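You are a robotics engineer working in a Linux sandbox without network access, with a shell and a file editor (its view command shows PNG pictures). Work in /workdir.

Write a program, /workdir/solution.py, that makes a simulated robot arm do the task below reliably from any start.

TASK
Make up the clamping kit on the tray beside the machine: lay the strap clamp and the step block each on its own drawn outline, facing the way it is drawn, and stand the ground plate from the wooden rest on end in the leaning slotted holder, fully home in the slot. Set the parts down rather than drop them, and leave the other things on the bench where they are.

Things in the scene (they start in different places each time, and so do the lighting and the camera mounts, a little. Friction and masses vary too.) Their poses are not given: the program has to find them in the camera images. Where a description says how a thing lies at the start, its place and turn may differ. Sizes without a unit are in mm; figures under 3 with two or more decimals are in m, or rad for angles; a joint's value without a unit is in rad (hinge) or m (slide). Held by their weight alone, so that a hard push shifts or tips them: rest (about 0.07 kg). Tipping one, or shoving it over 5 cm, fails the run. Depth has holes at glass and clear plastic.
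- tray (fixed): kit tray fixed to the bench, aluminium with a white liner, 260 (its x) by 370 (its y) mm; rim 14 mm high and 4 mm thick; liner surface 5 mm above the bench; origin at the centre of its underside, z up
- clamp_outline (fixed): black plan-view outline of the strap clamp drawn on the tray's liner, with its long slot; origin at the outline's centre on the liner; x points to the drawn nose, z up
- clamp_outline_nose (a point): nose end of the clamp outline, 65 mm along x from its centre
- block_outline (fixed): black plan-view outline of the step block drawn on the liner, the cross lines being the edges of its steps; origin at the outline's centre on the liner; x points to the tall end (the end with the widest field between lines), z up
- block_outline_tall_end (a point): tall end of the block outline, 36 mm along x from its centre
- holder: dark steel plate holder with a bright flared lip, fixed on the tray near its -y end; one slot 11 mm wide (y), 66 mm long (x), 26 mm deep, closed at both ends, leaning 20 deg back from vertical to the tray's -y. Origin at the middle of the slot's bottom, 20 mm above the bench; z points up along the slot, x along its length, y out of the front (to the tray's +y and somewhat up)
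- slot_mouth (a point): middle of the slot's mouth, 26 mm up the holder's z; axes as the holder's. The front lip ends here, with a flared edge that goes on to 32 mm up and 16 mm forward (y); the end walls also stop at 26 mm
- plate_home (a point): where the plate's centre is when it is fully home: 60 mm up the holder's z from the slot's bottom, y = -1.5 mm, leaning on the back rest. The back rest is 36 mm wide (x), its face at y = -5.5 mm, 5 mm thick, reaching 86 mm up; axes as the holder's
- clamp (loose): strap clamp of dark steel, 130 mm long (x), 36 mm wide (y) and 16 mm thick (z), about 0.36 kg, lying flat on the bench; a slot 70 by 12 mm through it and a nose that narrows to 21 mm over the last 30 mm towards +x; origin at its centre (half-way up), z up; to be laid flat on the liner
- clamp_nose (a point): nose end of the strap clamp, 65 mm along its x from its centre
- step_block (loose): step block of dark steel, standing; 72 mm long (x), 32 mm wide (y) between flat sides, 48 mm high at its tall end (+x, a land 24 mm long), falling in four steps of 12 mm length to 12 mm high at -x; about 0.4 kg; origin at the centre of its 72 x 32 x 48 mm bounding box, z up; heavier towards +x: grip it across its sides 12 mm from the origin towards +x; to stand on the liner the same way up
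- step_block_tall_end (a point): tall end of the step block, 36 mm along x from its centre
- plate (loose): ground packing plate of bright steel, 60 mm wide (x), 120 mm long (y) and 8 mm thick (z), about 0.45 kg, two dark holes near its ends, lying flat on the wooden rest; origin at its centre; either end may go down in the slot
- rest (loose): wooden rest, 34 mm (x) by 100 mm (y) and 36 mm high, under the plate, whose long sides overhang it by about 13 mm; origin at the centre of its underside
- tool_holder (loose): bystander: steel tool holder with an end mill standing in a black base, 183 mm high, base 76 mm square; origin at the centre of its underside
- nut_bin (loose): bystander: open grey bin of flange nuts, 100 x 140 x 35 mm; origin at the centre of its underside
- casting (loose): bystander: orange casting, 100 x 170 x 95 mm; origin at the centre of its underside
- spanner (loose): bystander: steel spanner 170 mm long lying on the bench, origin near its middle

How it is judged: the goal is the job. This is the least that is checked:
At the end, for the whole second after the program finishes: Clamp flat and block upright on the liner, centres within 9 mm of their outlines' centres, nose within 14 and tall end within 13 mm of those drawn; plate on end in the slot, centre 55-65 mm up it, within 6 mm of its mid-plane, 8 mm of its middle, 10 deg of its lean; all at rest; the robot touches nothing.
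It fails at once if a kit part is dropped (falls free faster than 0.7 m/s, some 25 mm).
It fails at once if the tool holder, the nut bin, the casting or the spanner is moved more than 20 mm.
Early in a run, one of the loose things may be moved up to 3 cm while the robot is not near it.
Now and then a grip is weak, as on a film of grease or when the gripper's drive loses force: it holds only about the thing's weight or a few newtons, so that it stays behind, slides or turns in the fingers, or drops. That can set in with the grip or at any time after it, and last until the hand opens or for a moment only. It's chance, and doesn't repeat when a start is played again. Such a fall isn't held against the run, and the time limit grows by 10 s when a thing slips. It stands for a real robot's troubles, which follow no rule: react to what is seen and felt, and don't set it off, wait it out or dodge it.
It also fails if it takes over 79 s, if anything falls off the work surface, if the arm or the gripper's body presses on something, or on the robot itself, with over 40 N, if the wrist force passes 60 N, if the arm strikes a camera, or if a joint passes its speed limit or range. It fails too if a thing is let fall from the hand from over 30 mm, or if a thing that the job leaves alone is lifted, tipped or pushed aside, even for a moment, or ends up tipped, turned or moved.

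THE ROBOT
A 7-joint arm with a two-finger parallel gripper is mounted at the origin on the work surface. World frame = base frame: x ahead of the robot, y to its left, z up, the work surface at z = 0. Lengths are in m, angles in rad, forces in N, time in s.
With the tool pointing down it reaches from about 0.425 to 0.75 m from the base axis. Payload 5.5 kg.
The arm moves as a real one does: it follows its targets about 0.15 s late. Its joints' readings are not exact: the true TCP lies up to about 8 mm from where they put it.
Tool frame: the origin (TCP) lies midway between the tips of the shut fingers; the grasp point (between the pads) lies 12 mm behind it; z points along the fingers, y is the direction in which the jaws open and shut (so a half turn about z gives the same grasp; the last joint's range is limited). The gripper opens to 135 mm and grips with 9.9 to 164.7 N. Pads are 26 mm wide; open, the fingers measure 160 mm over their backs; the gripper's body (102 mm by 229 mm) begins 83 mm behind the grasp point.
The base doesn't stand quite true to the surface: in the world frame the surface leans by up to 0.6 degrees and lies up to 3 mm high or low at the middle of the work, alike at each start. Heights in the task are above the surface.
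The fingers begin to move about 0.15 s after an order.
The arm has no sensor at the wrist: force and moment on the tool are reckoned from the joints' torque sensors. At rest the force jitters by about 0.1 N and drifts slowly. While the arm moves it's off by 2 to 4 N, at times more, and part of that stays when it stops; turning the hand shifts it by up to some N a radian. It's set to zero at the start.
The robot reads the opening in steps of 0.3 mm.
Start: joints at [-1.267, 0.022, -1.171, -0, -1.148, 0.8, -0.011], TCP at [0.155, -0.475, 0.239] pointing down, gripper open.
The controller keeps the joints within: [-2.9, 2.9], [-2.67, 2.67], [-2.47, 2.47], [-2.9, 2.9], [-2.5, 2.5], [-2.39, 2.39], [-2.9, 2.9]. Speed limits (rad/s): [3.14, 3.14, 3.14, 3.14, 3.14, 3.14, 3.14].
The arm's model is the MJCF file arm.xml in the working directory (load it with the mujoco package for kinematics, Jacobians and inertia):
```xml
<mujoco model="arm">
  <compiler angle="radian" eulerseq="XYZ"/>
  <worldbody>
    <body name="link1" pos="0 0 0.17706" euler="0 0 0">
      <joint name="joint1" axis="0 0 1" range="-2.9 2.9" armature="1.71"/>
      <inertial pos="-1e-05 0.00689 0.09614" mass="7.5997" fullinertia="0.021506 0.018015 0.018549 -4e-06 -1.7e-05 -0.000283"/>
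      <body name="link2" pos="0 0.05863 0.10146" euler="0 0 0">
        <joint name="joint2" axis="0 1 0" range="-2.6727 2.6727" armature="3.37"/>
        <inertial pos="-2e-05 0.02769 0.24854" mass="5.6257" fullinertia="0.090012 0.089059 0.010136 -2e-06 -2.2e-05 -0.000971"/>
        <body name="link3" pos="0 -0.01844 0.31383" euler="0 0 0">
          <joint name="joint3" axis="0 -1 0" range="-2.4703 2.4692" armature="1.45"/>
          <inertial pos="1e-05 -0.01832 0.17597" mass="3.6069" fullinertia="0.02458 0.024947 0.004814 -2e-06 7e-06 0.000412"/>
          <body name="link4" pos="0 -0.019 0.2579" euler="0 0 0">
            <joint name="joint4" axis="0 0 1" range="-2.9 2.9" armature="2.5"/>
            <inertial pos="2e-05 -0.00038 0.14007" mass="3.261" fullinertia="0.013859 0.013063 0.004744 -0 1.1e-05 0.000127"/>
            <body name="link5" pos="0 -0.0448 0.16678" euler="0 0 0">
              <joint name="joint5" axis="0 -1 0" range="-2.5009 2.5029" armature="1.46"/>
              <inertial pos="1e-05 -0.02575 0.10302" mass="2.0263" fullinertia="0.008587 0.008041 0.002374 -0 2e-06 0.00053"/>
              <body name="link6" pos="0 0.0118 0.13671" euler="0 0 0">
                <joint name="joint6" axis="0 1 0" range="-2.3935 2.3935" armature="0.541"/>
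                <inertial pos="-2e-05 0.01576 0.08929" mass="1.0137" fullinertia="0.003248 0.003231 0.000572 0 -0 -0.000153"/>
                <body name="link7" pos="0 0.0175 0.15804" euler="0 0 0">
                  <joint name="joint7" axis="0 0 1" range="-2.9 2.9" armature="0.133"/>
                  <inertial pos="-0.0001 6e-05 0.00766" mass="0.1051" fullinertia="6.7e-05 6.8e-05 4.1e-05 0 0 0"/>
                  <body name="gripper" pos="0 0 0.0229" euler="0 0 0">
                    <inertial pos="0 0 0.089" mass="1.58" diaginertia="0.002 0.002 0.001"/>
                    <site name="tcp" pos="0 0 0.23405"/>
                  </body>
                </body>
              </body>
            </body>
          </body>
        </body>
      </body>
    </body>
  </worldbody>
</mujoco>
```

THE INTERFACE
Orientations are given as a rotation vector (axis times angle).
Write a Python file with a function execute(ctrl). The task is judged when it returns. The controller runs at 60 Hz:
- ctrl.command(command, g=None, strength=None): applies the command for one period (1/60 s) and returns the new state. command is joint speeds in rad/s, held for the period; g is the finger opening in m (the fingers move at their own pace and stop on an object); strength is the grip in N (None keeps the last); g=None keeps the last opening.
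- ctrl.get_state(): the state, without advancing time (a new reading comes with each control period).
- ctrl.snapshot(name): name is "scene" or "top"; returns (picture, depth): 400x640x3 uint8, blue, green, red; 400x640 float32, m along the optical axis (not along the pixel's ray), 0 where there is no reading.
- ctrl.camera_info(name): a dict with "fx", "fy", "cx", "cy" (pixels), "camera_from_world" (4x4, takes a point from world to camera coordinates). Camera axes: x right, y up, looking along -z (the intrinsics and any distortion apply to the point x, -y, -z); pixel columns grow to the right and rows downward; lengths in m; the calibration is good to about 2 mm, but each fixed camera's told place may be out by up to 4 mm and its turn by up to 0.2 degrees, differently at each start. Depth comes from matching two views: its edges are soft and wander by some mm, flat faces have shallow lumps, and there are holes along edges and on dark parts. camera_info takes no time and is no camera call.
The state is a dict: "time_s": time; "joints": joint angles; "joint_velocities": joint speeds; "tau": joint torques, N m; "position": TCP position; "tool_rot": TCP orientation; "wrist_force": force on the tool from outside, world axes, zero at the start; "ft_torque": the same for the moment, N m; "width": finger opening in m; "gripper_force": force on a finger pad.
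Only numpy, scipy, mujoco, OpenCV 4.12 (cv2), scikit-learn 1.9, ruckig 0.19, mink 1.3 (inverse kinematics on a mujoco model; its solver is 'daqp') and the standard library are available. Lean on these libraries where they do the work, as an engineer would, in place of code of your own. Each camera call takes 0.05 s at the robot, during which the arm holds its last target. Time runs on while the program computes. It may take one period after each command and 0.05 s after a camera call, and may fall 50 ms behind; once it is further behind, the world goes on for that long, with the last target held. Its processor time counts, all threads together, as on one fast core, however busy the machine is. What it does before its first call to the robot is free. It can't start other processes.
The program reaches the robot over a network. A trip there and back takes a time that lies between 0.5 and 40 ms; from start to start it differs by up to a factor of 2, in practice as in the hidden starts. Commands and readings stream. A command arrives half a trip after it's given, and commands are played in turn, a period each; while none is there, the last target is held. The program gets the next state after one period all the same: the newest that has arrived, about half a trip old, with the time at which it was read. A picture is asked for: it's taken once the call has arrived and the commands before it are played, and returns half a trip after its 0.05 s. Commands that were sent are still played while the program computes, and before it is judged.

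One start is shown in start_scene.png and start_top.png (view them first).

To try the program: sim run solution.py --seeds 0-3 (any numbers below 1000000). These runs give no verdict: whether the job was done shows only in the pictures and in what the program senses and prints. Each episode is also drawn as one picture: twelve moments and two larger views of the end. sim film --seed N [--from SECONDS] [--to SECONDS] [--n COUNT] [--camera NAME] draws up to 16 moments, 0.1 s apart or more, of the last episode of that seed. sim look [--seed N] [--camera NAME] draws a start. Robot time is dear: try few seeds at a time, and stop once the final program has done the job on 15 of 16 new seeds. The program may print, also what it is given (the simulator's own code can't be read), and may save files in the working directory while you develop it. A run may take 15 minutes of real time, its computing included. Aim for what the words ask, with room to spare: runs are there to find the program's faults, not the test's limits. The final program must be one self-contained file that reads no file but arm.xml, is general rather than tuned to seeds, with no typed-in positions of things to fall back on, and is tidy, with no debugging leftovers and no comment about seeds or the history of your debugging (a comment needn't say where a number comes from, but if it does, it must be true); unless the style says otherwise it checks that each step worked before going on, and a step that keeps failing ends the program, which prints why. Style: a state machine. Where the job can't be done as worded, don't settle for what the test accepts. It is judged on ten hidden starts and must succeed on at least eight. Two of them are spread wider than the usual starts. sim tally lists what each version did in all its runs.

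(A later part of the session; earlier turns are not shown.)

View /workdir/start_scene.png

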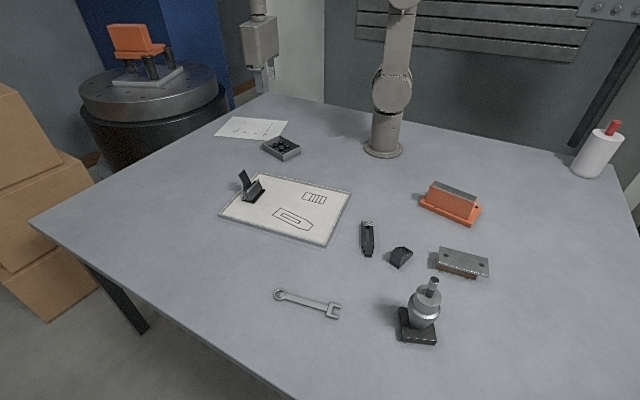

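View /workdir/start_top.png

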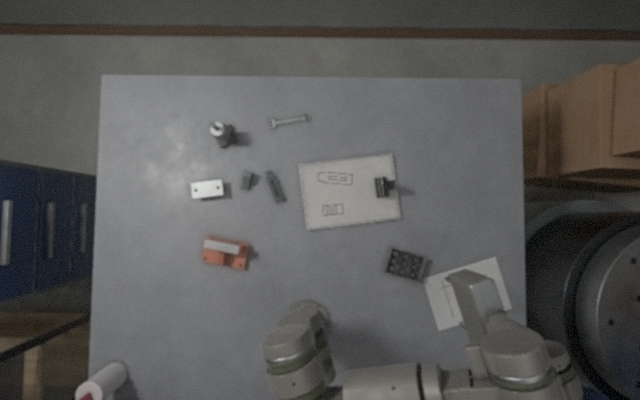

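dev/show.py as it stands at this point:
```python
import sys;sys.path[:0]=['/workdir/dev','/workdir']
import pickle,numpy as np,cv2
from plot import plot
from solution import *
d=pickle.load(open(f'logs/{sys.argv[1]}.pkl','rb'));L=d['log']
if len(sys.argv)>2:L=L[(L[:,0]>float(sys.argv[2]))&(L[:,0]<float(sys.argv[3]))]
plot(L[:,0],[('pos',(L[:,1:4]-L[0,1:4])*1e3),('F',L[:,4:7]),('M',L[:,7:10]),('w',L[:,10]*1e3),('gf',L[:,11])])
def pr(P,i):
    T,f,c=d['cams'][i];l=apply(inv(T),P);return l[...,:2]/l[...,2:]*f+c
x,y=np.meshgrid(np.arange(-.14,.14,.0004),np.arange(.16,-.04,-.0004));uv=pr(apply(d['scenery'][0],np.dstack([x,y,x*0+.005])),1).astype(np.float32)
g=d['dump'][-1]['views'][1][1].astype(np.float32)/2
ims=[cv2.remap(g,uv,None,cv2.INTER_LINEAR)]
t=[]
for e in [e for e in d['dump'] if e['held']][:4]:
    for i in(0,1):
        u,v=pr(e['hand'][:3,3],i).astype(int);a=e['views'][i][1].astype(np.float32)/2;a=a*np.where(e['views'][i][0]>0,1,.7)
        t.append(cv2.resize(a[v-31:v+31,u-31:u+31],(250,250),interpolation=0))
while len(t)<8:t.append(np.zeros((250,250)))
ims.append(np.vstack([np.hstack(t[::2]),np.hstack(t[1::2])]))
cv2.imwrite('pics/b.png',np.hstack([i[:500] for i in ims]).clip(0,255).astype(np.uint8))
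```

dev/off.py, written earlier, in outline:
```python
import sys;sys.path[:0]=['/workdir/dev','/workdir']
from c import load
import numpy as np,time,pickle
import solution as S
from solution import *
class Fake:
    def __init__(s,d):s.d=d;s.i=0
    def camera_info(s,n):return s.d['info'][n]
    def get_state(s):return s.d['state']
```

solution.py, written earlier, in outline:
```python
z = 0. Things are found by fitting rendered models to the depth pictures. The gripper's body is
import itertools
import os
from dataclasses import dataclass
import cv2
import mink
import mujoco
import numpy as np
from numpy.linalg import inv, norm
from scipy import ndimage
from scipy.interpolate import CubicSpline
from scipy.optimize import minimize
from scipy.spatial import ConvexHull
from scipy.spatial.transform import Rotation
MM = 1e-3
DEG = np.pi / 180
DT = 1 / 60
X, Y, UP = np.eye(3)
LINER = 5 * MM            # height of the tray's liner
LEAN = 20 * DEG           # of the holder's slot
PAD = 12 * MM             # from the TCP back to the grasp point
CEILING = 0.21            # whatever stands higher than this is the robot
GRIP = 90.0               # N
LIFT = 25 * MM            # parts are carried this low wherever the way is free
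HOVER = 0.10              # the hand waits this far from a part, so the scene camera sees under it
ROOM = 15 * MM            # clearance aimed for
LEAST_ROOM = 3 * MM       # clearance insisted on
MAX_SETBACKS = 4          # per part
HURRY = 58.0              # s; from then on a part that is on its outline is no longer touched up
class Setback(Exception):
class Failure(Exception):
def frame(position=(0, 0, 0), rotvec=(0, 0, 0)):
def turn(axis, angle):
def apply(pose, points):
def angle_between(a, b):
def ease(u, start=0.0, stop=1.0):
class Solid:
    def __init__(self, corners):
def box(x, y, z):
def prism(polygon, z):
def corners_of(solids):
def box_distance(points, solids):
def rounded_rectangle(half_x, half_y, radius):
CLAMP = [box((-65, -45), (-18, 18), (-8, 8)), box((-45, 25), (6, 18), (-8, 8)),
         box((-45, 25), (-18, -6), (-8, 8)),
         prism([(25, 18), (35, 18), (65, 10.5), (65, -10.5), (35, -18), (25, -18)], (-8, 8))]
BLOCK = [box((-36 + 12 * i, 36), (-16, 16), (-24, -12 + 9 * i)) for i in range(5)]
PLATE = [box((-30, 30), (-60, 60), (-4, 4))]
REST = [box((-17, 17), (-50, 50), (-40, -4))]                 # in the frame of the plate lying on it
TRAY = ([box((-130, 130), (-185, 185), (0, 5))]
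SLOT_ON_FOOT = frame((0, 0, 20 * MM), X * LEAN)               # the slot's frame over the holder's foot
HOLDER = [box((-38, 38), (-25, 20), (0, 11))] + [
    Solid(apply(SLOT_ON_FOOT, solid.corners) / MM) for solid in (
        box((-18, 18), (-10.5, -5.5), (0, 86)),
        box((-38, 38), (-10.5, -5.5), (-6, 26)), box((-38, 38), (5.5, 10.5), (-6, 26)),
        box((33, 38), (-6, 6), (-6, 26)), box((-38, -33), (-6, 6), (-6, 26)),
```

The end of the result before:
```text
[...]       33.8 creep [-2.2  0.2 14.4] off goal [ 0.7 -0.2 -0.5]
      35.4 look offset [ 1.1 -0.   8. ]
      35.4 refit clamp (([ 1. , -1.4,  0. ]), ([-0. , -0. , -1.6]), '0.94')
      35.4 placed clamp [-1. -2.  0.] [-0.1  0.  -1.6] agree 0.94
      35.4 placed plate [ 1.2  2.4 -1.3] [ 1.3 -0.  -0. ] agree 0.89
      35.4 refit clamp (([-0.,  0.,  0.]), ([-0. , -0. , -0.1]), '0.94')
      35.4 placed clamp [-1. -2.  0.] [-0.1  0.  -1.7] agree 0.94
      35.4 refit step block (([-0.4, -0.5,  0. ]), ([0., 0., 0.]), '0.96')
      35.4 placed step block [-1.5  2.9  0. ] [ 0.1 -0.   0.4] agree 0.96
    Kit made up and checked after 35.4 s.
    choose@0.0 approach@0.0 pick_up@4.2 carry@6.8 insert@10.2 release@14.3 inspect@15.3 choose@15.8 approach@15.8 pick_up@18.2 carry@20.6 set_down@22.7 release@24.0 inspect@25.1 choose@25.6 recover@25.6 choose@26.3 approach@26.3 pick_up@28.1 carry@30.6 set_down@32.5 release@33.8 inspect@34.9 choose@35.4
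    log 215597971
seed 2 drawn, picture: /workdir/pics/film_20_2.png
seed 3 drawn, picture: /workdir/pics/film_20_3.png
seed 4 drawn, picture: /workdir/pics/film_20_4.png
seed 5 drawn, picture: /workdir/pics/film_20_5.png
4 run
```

```bash
cd /workdir; python3 dev/show.py 215597971 4 16; cp pics/a.png pics/c.png;  python3 dev/show.py 215604978 9 21; cp pics/a.png pics/d.png; python3 dev/show.py 215603109 41 45;  sim film --seed 4 --from 42.4 --to 45 --n 8
```

View /workdir/pics/c.png

View /workdir/pics/d.png

View /workdir/pics/a.png

```text
picture: /workdir/pics/part_0_4.png
```

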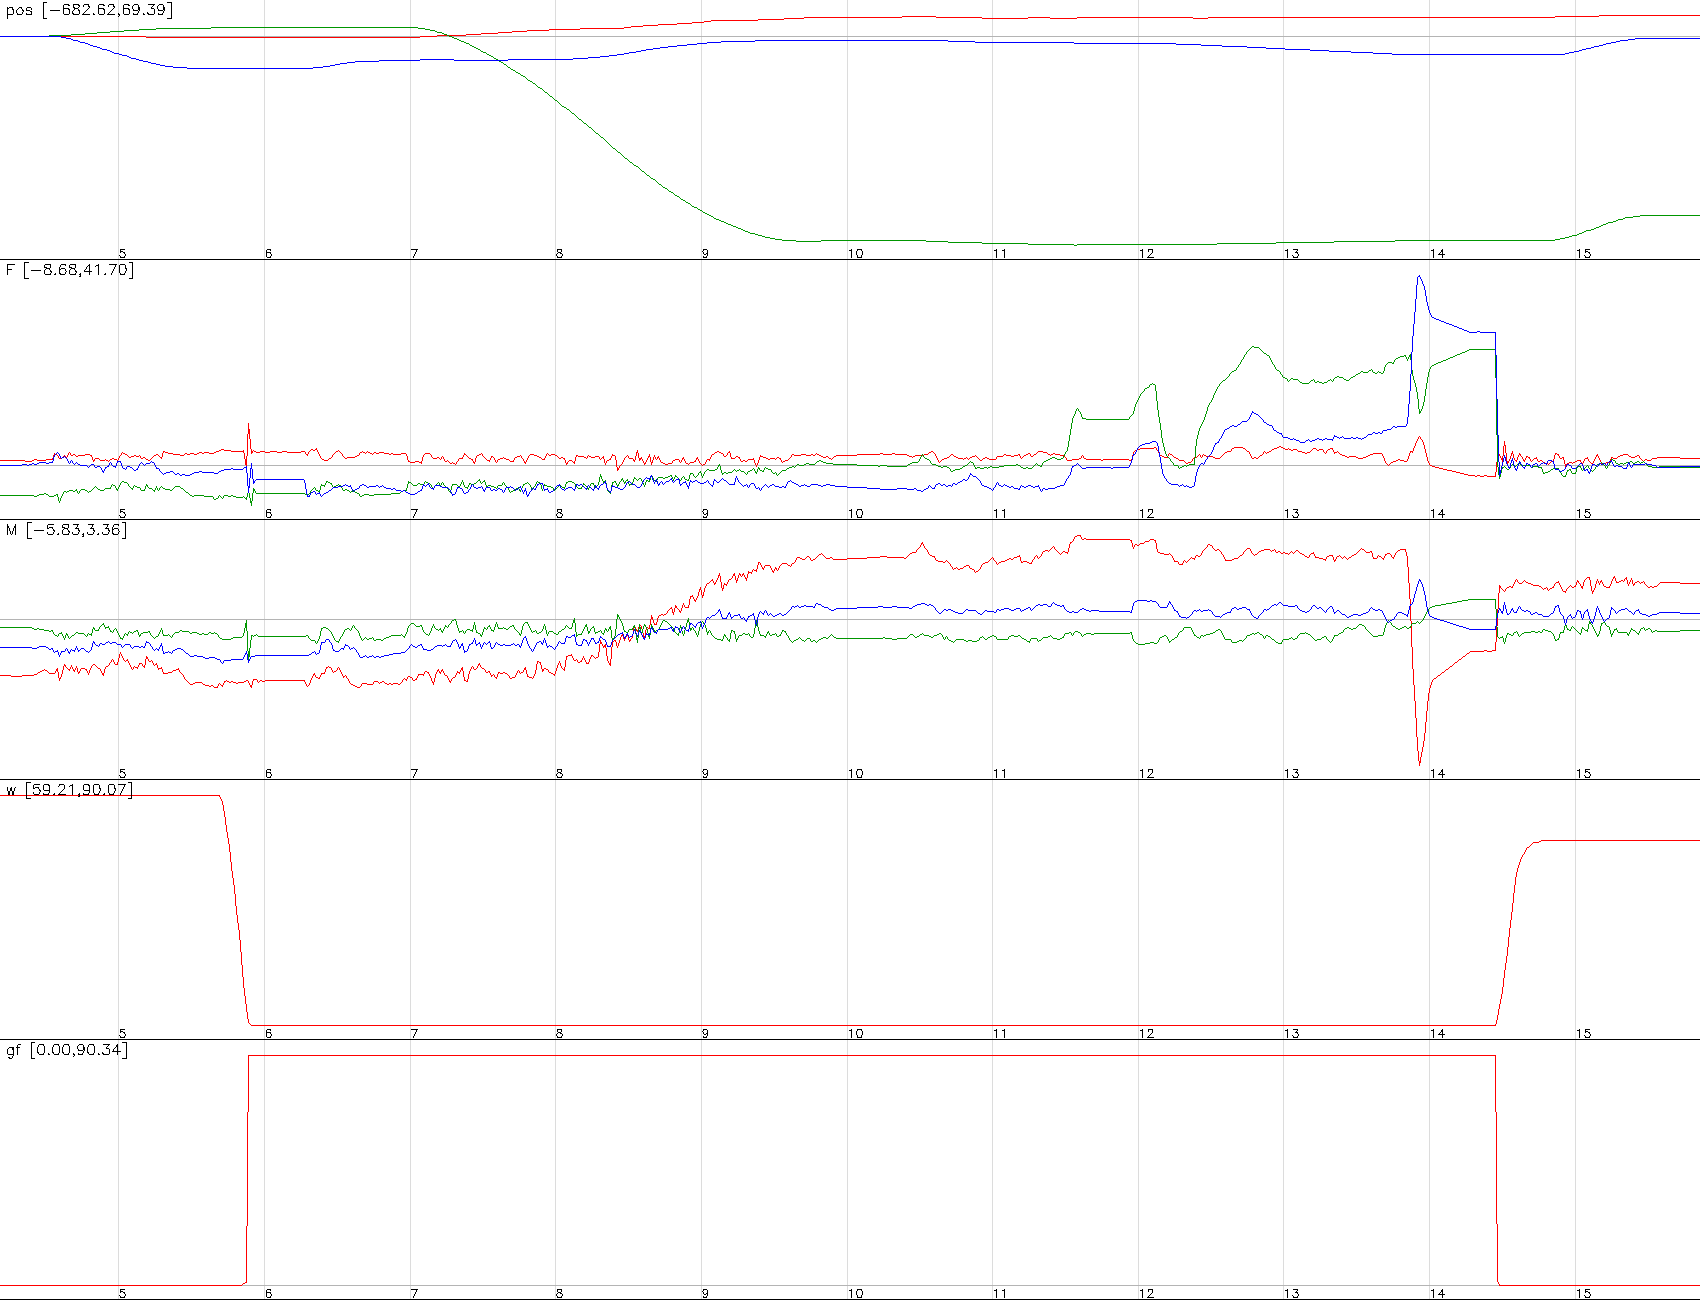

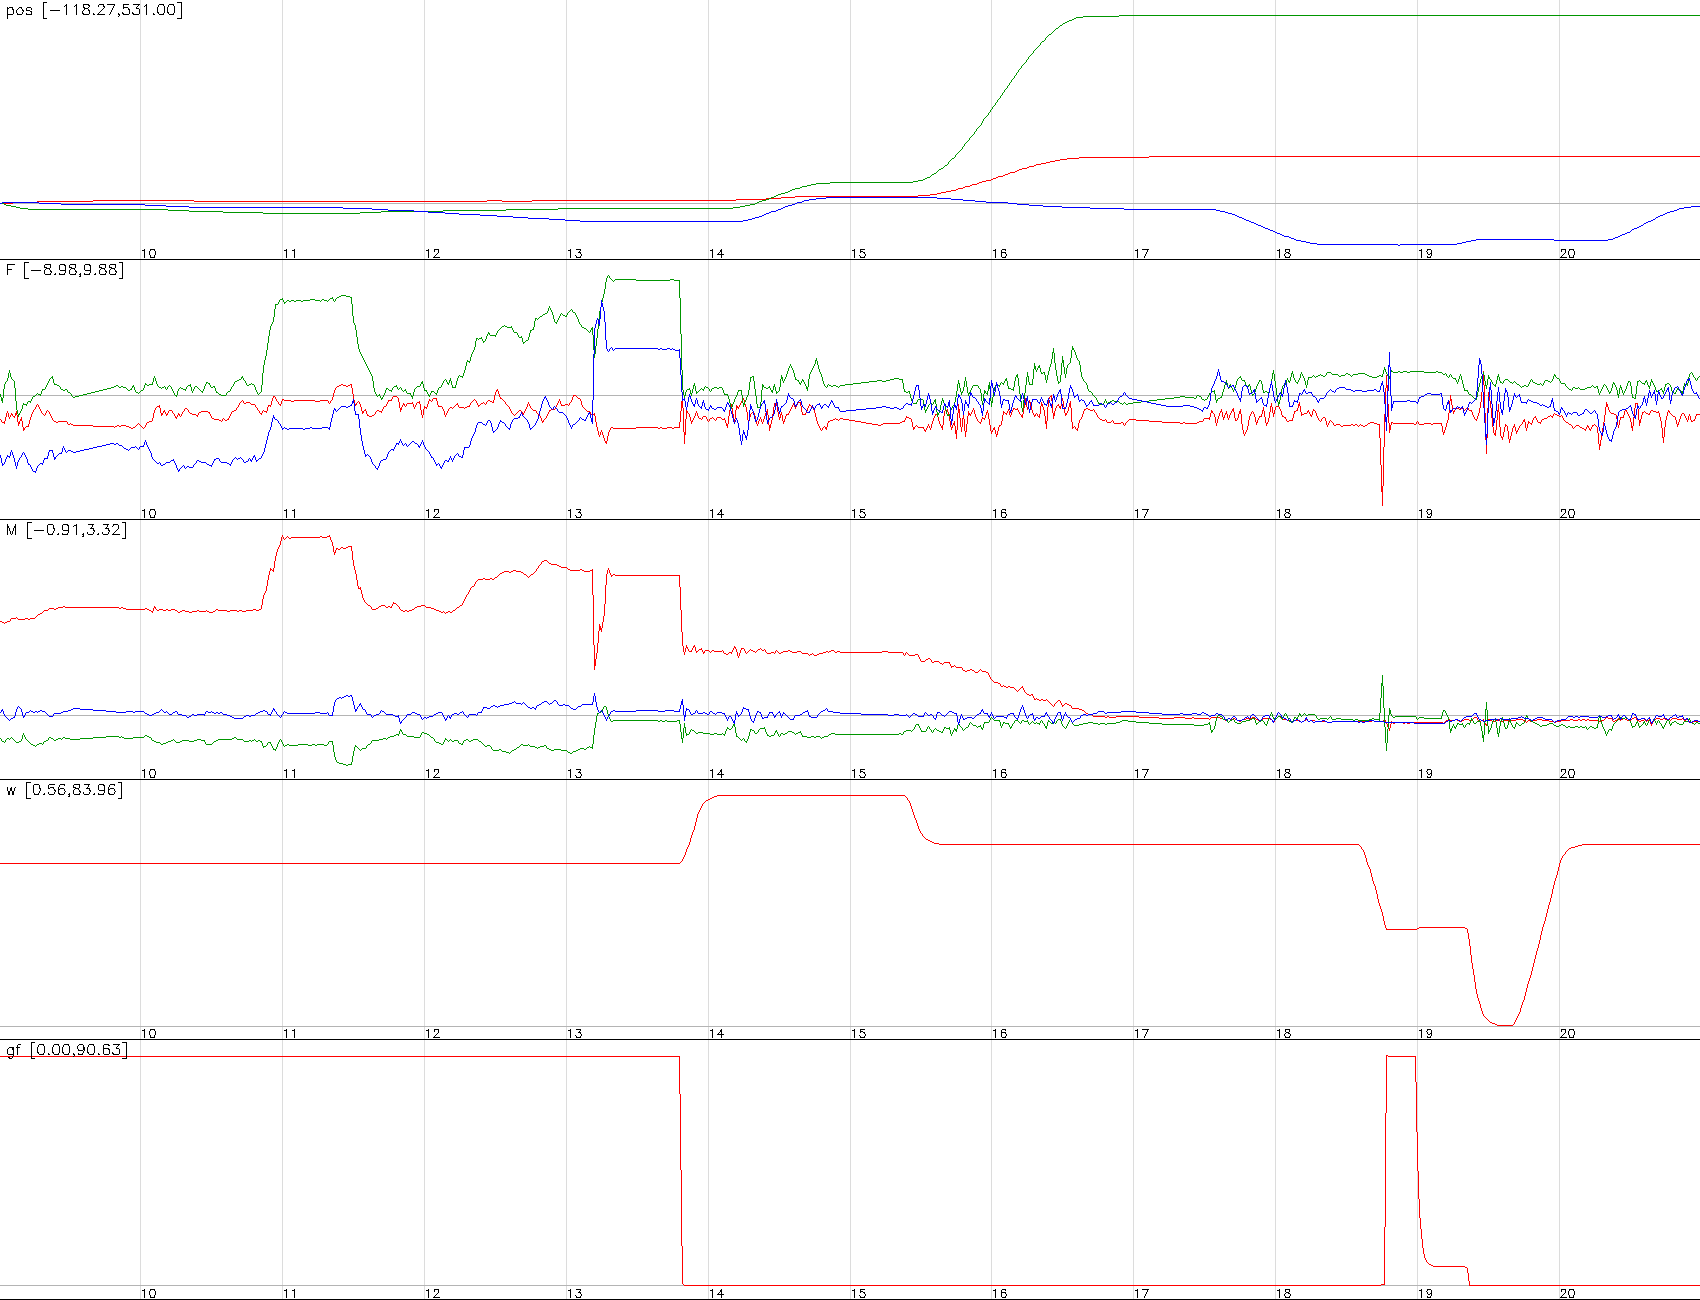

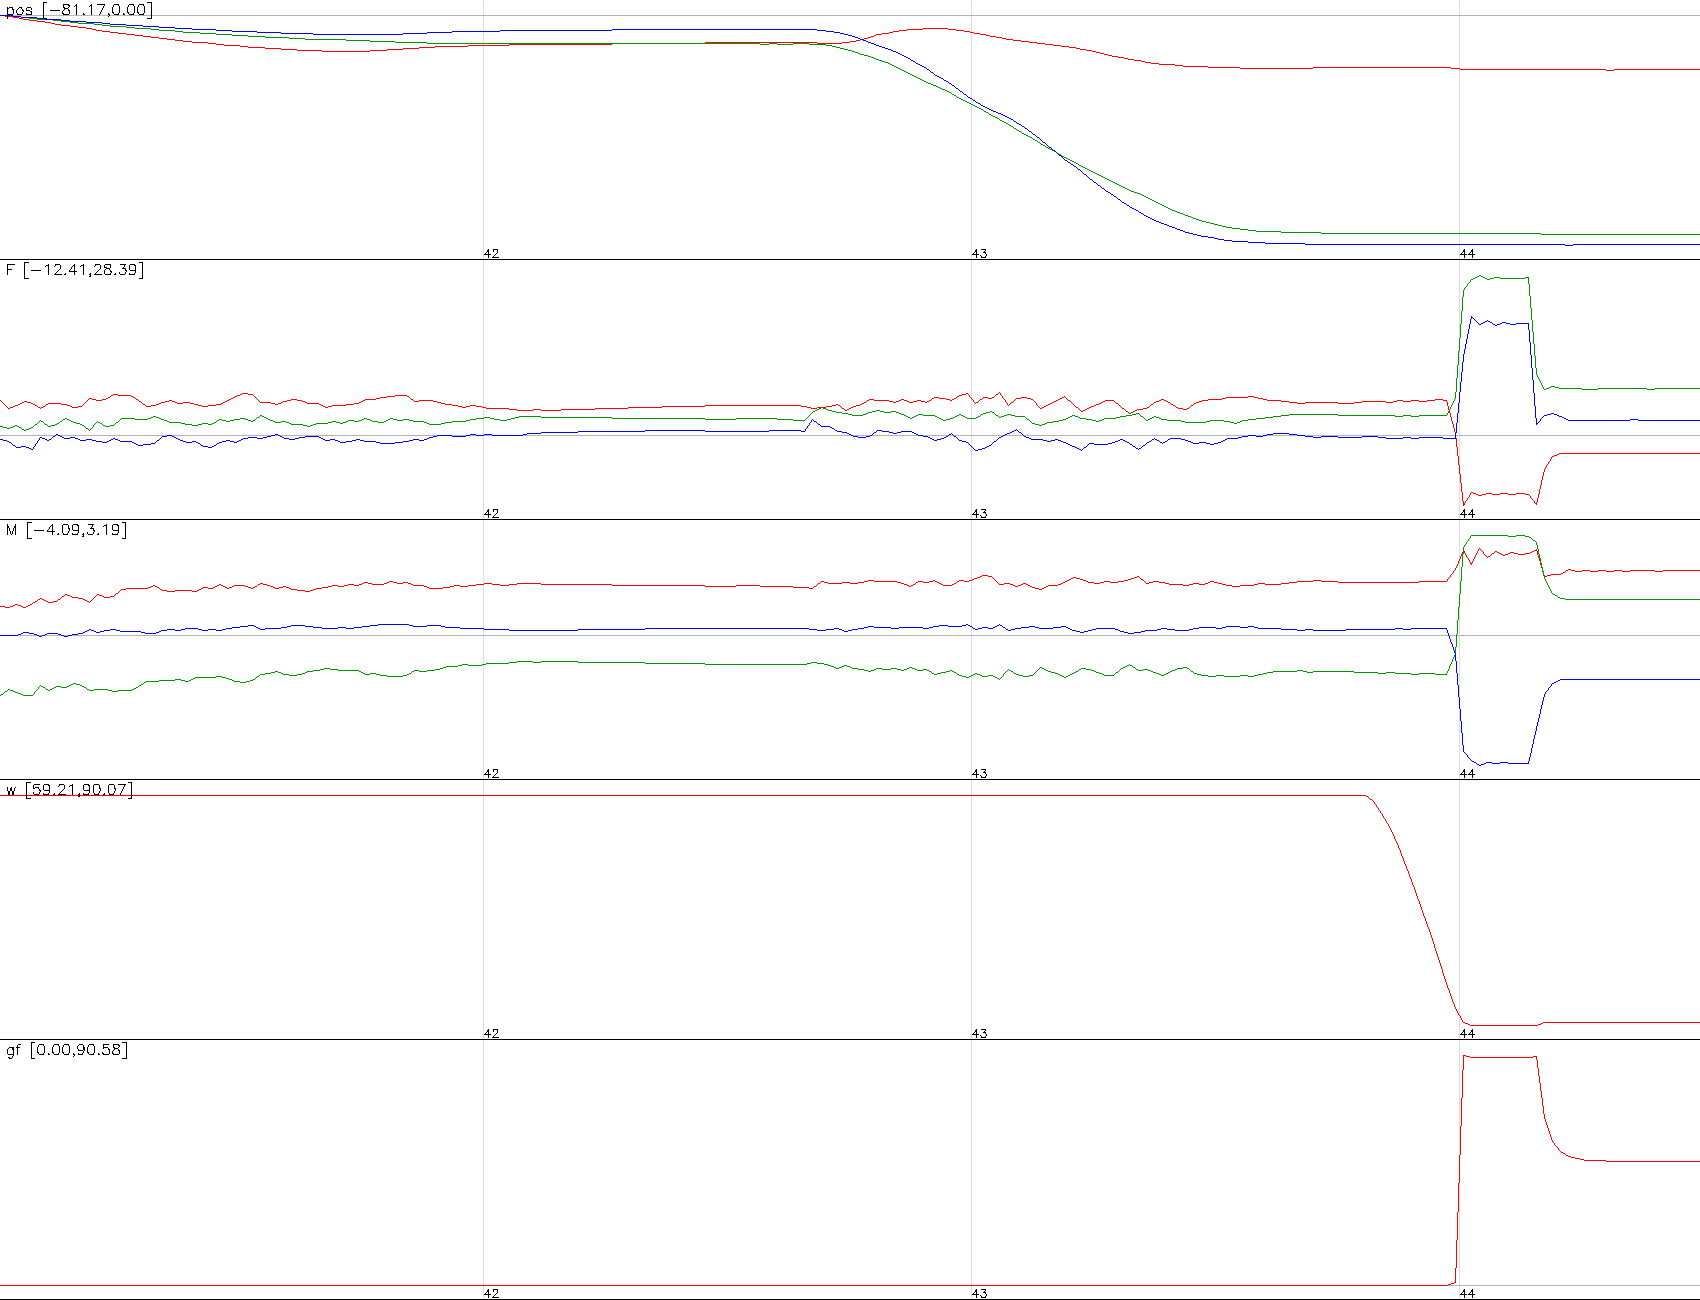

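```bash
cd /workdir; cat > dev/a1.py <<'E'
import sys;sys.path[:0]=['/workdir/dev','/workdir']
import pickle,numpy as np
from solution import *
from off import Fake,load
np.set_printoptions(precision=1,suppress=True,linewidth=200,sign=' ')
def views(d,e):
    out=[]
    for n,(T,f,c),(D,g) in zip(('top','scene'),d['cams'],e['views']):
        cam=CAM[n]=CAM.get(n) or Camera(Fake(load(0)),n)
        import copy;cam=copy.copy(cam);cam.pose=T;out.append(View(cam,D,g.astype(np.float32)))
    return out
CAM={}
def model(p,w):
    hx,hy,r,zb,zf,fx0,fx1,ft0,ft1,zt=p;h=w/MM/2
    return [prism(rounded_rectangle(hx,hy,r),(zb,zf)),HAND_SEEN[1]]+[Solid([(sx*x,s*y,z) for sx in(1,-1) for x,t,z in((fx0,ft0,-100),(fx1,ft1,zt)) for y in(h,h+t)]) for s in(1,-1)]
if __name__=='__main__':
  E=[]
  for k in(215604978,215598261,215603109,215597971):
    d=pickle.load(open(f'logs/{k}.pkl','rb'));print(k)
    for e in d['dump']:
        v=views(d,e);h=e['hand'];b=fit(HAND_SEEN,h,v,(.01,.01,.01,.03,.03,.03),axes=frame(apply(h,-.17*UP)))
        m=model([34.5,114.5,13,-234,-113,11,10,12,9,0],e['width']);c=fit(m,h,v,(.01,.01,.01,.03,.03,.03),axes=frame(apply(h,-.17*UP)))
        r=lambda b:Rotation.from_matrix((b@inv(h))[:3,:3]).as_rotvec()*1e3
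        print('%5.1f %-10s %5s'%(e['t'],e['part'],e['held']),h[:3,3]*1e3,'tilt %3.0f'%(angle_between(h[:3,2],-UP)/DEG),(b-h)[:3,3]*1e3,r(b),'| fingers',(c-h)[:3,3]*1e3,r(c))
        if not e['held']:E.append((v[1],c,e['width']))
  x=np.array([34.5,114.5,13,-234,-113,11,10,12,9,0.])
  for it in range(2):
    P=[Patch(v,apply(h,corners_of(model(x,w))),()) for v,h,w in E]
    for pa in P: pa.n=pa.noise(cv2.medianBlur(pa.seen,3))
    def cost(p):
        t=0
        for pa,(v,h,w) in zip(P,E):
            D=pa.render(model(p,w),h);t+=np.log1p(((D-pa.seen)/.008)**2)[pa.valid].sum()
        return t
    r=minimize(cost,x,method='Powell',options=dict(xtol=.05,maxiter=2,maxfev=400));print(cost(x),r.fun,r.x);x=r.x
    E=[(v,fit(model(x,w),h,[v],(.01,.01,.01,.03,.03,.03)),w) for v,h,w in E]
  ims=[]
  for pa,(v,h,w) in list(zip(P,E))[:12]:
    D=pa.render(model(x,w),h);ims.append(cv2.resize(cv2.applyColorMap(np.clip((pa.seen-D)/.01*128+128,0,255).astype(np.uint8),cv2.COLORMAP_TURBO)*pa.valid[...,None].astype(np.uint8),(300,450),interpolation=0))
  cv2.imwrite('pics/b.png',np.vstack([np.hstack(ims[:6]),np.hstack(ims[6:])]))
E
OMP_NUM_THREADS=1 OPENBLAS_NUM_THREADS=1 python3 dev/a1.py
```

View /workdir/pics/b.png

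```text
215604978
  3.8 plate       None [ 440.7  247.1  127.5] tilt  25 [ 0.5  2.8  1.4] [17.  -2.8  0.8] | fingers [ 2.4  2.3  0.9] [13.9 -9.8 -3.4]
  9.8 plate       True [ 433.4 -435.3  115.4] tilt  46 [-1.2 -1.3  1.6] [-12.1  -4.6 -12. ] | fingers [-1.2 -1.8  2.1] [-15.3  -3.5 -10.5]
 13.6 plate       True [ 434.8 -431.4   66.4] tilt  47 [-1.4 -0.4  0.5] [-4.   0.7 -8.9] | fingers [-1.5 -0.6  0.8] [-5.8  2.1 -8.5]
 15.2 plate       None [ 446.1 -359.9  135.1] tilt  46 [-1.1  0.4 -0.2] [ 1.1 -1.6 -8.6] | fingers [-1.1 -0.3  0.5] [-3.6  0.1 -7.2]
 17.2 clamp       None [ 555.9  109.2  105.4] tilt   0 [-0.5 -0.3  0.1] [-2.8  2.8 -9.3] | fingers [ 0.8  0.8 -0.1] [  2.2  -2.9 -11.2]
 21.4 clamp       None [ 557.3  111.4  115.6] tilt   0 [-0.7 -0.7  0. ] [-4.8  3.9 -8.6] | fingers [ 0.2  0.3 -0.2] [ 0.2  0.1 -9.9]
 22.3 clamp       None [ 561.   112.4  105.3] tilt   1 [-0.5 -0.2  0. ] [-1.9  2.6 -5.5] | fingers [ 0.7  0.4 -0.3] [ 0.9 -3.  -7.7]
 26.9 clamp       True [ 528.3 -226.6   27.8] tilt   0 [ 2.4  4.2  0. ] [ 22.6 -12.9   0.4] | fingers [ 3.8  4.  -0.1] [ 21.8 -19.    0.7]
 29.7 clamp       None [ 525.7 -230.5  109.5] tilt   0 [ 1.6  3.9 -0.1] [21.  -8.5 -0.5] | fingers [ 3.2  3.7 -0.2] [ 20.6 -15.   -0.4]
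 32.3 step block  None [ 675.9  202.8  111.5] tilt   5 [ 2.5  1.3 -0.2] [  7.5 -12.9  -4. ] | fingers [ 3.1  1.4 -0.3] [  8.4 -16.3  -3.5]
 34.3 step block  None [ 685.3  218.5  124.6] tilt   0 [ 1.  -0.  -0.1] [-0.6 -5.4 -4.2] | fingers [ 1.   0.  -0.2] [-0.3 -5.8 -3.3]
 39.6 step block  True [ 410.4 -214.    49.5] tilt   0 [ 0.9  4.2  0. ] [22.4 -4.6 -2.9] | fingers [ 3.   3.9 -0.2] [ 21.3 -12.9  -4.5]
 42.5 step block  None [ 406.5 -217.9  132.3] tilt   0 [ 1.8  2.3 -0.2] [12.3 -9.4 -0.9] | fingers [ 3.   2.  -0.3] [ 11.7 -13.8  -0.9]
215598261
  6.2 plate       None [ 573.9  412.8  128.1] tilt  25 [-1.1 -0.9  0.7] [-5.9  1.6 -9.3] | fingers [ 0.7 -0.5  0.5] [-3.7 -4.3 -4.7]
 14.3 plate       True [ 549.1 -324.8  129.9] tilt  46 [-0.4 -1.4  1.7] [-12.   -4.1  -6.5] | fingers [-0.1 -1.8  2.3] [-15.3  -3.3  -3.7]
 18.1 plate       True [ 547.2 -326.5   84.8] tilt  47 [ 0.2 -2.4  2.4] [-17.2  -5.2  -2.9] | fingers [ 0.5 -2.9  3.1] [-21.5  -4.5  -0.3]
 19.7 plate       None [ 543.9 -253.7  153.2] tilt  46 [ 0.3 -2.3  2.4] [-17.4  -4.4  -1.5] | fingers [ 1.  -2.4  2.4] [-17.3  -4.2   2.3]
 21.6 step block  None [ 480.6  147.2  125.7] tilt   0 [-0.7  0.2  0.1] [ 1.   3.8  0.3] | fingers [ 0.6  0.2 -0.3] [ 1.1 -2.3  0.1]
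 25.9 step block  True [ 476.9 -121.8   51.2] tilt   0 [ 2.3  2.1 -0.6] [ 10.4 -11.3  -2.2] | fingers [ 3.9  2.8 -1. ] [ 13.5 -18.6  -1.8]
 28.8 step block  None [ 474.4 -126.1  131.7] tilt   0 [ 0.9  3.8 -0.4] [18.7 -5.6 -5.7] | fingers [ 2.8  2.6 -0.7] [ 13.9 -13.3  -0.9]
 30.9 clamp       None [ 597.6  229.4  104.4] tilt   0 [ 2.   0.3  0.1] [  2.7 -10.5  -0. ] | fingers [ 2.7  0.5  0. ] [  3.6 -13.3   0.1]
 35.8 clamp       True [ 604.2 -118.2   30.3] tilt   0 [ 1.2  2.4 -0.1] [12.  -6.2 -6.9] | fingers [ 2.8  2.8 -0.3] [ 14.5 -13.2  -7.1]
 38.7 clamp       None [ 601.2 -121.4  110.2] tilt   0 [ 0.8  2.9 -0.1] [15.  -3.5 -7. ] | fingers [ 2.3  2.6 -0.3] [13.8 -9.9 -7. ]
215603109
  4.8 plate       None [ 449.2  394.9  135.3] tilt  15 [-2.6  0.8  1.1] [ 4.4 12.8 -0.2] | fingers [ 0.5  1.1  0.1] [ 5.1 -0.7 -2.8]
 10.8 plate       True [ 458.5 -279.6  113. ] tilt  56 [-0.6 -0.7  1.3] [-9.2 -5.6 -7.5] | fingers [-0.5 -1.1  1.8] [-12.4  -5.3  -7.4]
 14.7 plate       True [ 459.  -277.1   68. ] tilt  57 [-1.1 -0.8  1.6] [-11.   -4.6  -9. ] | fingers [-0.3 -1.3  1.8] [-13.5  -6.4  -6.1]
 16.4 plate       None [ 473.1 -195.3  124.3] tilt  56 [-0.3  0.4 -0.6] [ 2.2 -6.9 -6.5] | fingers [-0.   0.  -0.3] [-0.3 -9.1 -5.9]
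 19.1 step block  None [ 634.2   89.9  128.3] tilt   0 [ 0.8  0.2 -0.1] [ 1.1 -4.5 -3.2] | fingers [ 1.7  0.2 -0.1] [ 1.  -8.9 -3.2]
 23.4 step block  True [431.4 -73.7  49. ] tilt   0 [ 0.9  1.1 -0.1] [ 5.5 -4.6 -1.9] | fingers [ 2.2  1.5 -0.3] [  7.3 -10.8  -1.7]
 26.3 step block  None [429.8 -73.6 131.3] tilt   0 [ 0.1  0.9 -0. ] [ 4.9 -0.1 -0.3] | fingers [ 1.7  0.3 -0.3] [ 1.9 -7.7 -0.2]
 28.0 clamp       None [ 481.2  192.4  101.5] tilt  25 [-0.4  2.1  1.1] [ 12.9   1.7   1. ] | fingers [ 1.2  1.9  1. ] [12.1 -4.6 -2.6]
 29.6 clamp       None [ 471.5  197.    92.3] tilt  35 [ 0.1  1.1  0.6] [ 6.7 -0.5 -0. ] | fingers [ 0.8  1.   0.8] [ 7.4 -2.7 -2.5]
 34.4 clamp       True [559.1 -70.8  35.4] tilt  35 [ 1.2  0.6  0.3] [ 2.4 -9.8  2.7] | fingers [ 1.4  1.4  1.1] [  8.2 -11.8   3.5]
 37.3 clamp       None [ 539.7 -126.2   98.6] tilt  35 [ 0.3  0.9  0.6] [ 6.6  0.4 -3.3] | fingers [ 1.   0.8  0.6] [ 5.6 -3.5 -4.2]
 38.9 plate       None [ 521.3 -180.8  180.7] tilt  35 [ 1.4  1.5  1.3] [10.7 -7.4 -2.6] | fingers [ 1.   1.6  1.3] [10.8 -6.3 -1. ]
 42.4 plate       None [ 466.9 -211.2  143.7] tilt  45 [ 0.2  0.9 -1. ] [  5.2 -12.1 -11.7] | fingers [ 0.5  0.5 -0.7] [  2.7 -13.8 -11.2]
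215597971
  4.2 plate       None [ 457.2  306.9  134. ] tilt  15 [-1.7  2.4  1.3] [ 13.3   8.6   2.1] | fingers [-0.2  2.3  0.6] [11.9  2.1 -0.1]
 10.2 plate       True [ 522.2 -359.5  115.5] tilt  56 [-0.7 -0.8  1.4] [-9.8 -7.6 -9.1] | fingers [-0.7 -1.1  1.8] [-12.5  -7.2  -9. ]
 14.3 plate       True [ 521.6 -359.    68.3] tilt  57 [-0.1 -1.6  2.5] [-16.4  -8.   -5.6] | fingers [-0.2 -2.   3.3] [-21.2  -7.2  -5.6]
 15.8 plate       None [ 528.  -275.6  123. ] tilt  57 [-1.4 -0.8  1.5] [-10.8  -9.2 -13.7] | fingers [ 0.5 -1.1  1.4] [-10.5 -13.2  -6.1]
 18.2 step block  None [ 538.9  185.4  127.1] tilt   0 [ 3.3 -0.7 -0.2] [ -4.  -17.7  -6.9] | fingers [ 3.4 -0.2 -0.2] [ -1.8 -18.4  -6.4]
 22.7 step block  True [ 594.7 -142.    51.3] tilt   0 [ 1.3  4.1 -0. ] [21.6 -6.9 -4. ] | fingers [ 2.6  4.6 -0.2] [ 24.6 -12.4  -2.6]
 25.6 step block  None [ 592.1 -145.7  131.5] tilt   0 [ 1.5  3.  -0.1] [15.8 -7.1 -4.7] | fingers [ 2.5  2.9 -0.1] [ 15.6 -11.3  -5.2]
 26.3 clamp       None [ 592.2 -145.3  132.6] tilt   0 [ 2.1  2.  -0.3] [ 11.1 -10.7   0.2] | fingers [ 2.9  2.5 -0.4] [ 13.7 -13.8  -0.9]
 28.1 clamp       None [ 672.7   66.6  104.9] tilt   0 [ 1.8  0.5  0. ] [ 3.  -9.4 -1.6] | fingers [ 2.4  0.8  0.1] [  4.6 -12.3  -1.4]
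 32.5 clamp       True [ 474.7 -144.    27.6] tilt   0 [ 1.7  2.6 -0.1] [14.6 -7.9  0.9] | fingers [ 2.7  3.6 -0.1] [ 19.8 -11.4  -0.7]
 35.4 clamp       None [ 471.4 -144.1  109.8] tilt   0 [ 1.3  3.  -0.1] [16.3 -7.  -0.6] | fingers [ 3.4  1.9 -0.3] [ 10.2 -15.3  -0.2]
592079.56 573011.94 [  34.5  114.6   14.  -233.6 -109.1   16.    11.1   17.    11.6   -0.4]
574964.06 573736.3 [  34.5  114.6   14.  -233.1 -108.8   14.8   11.5   17.4   12.4    0. ]
```

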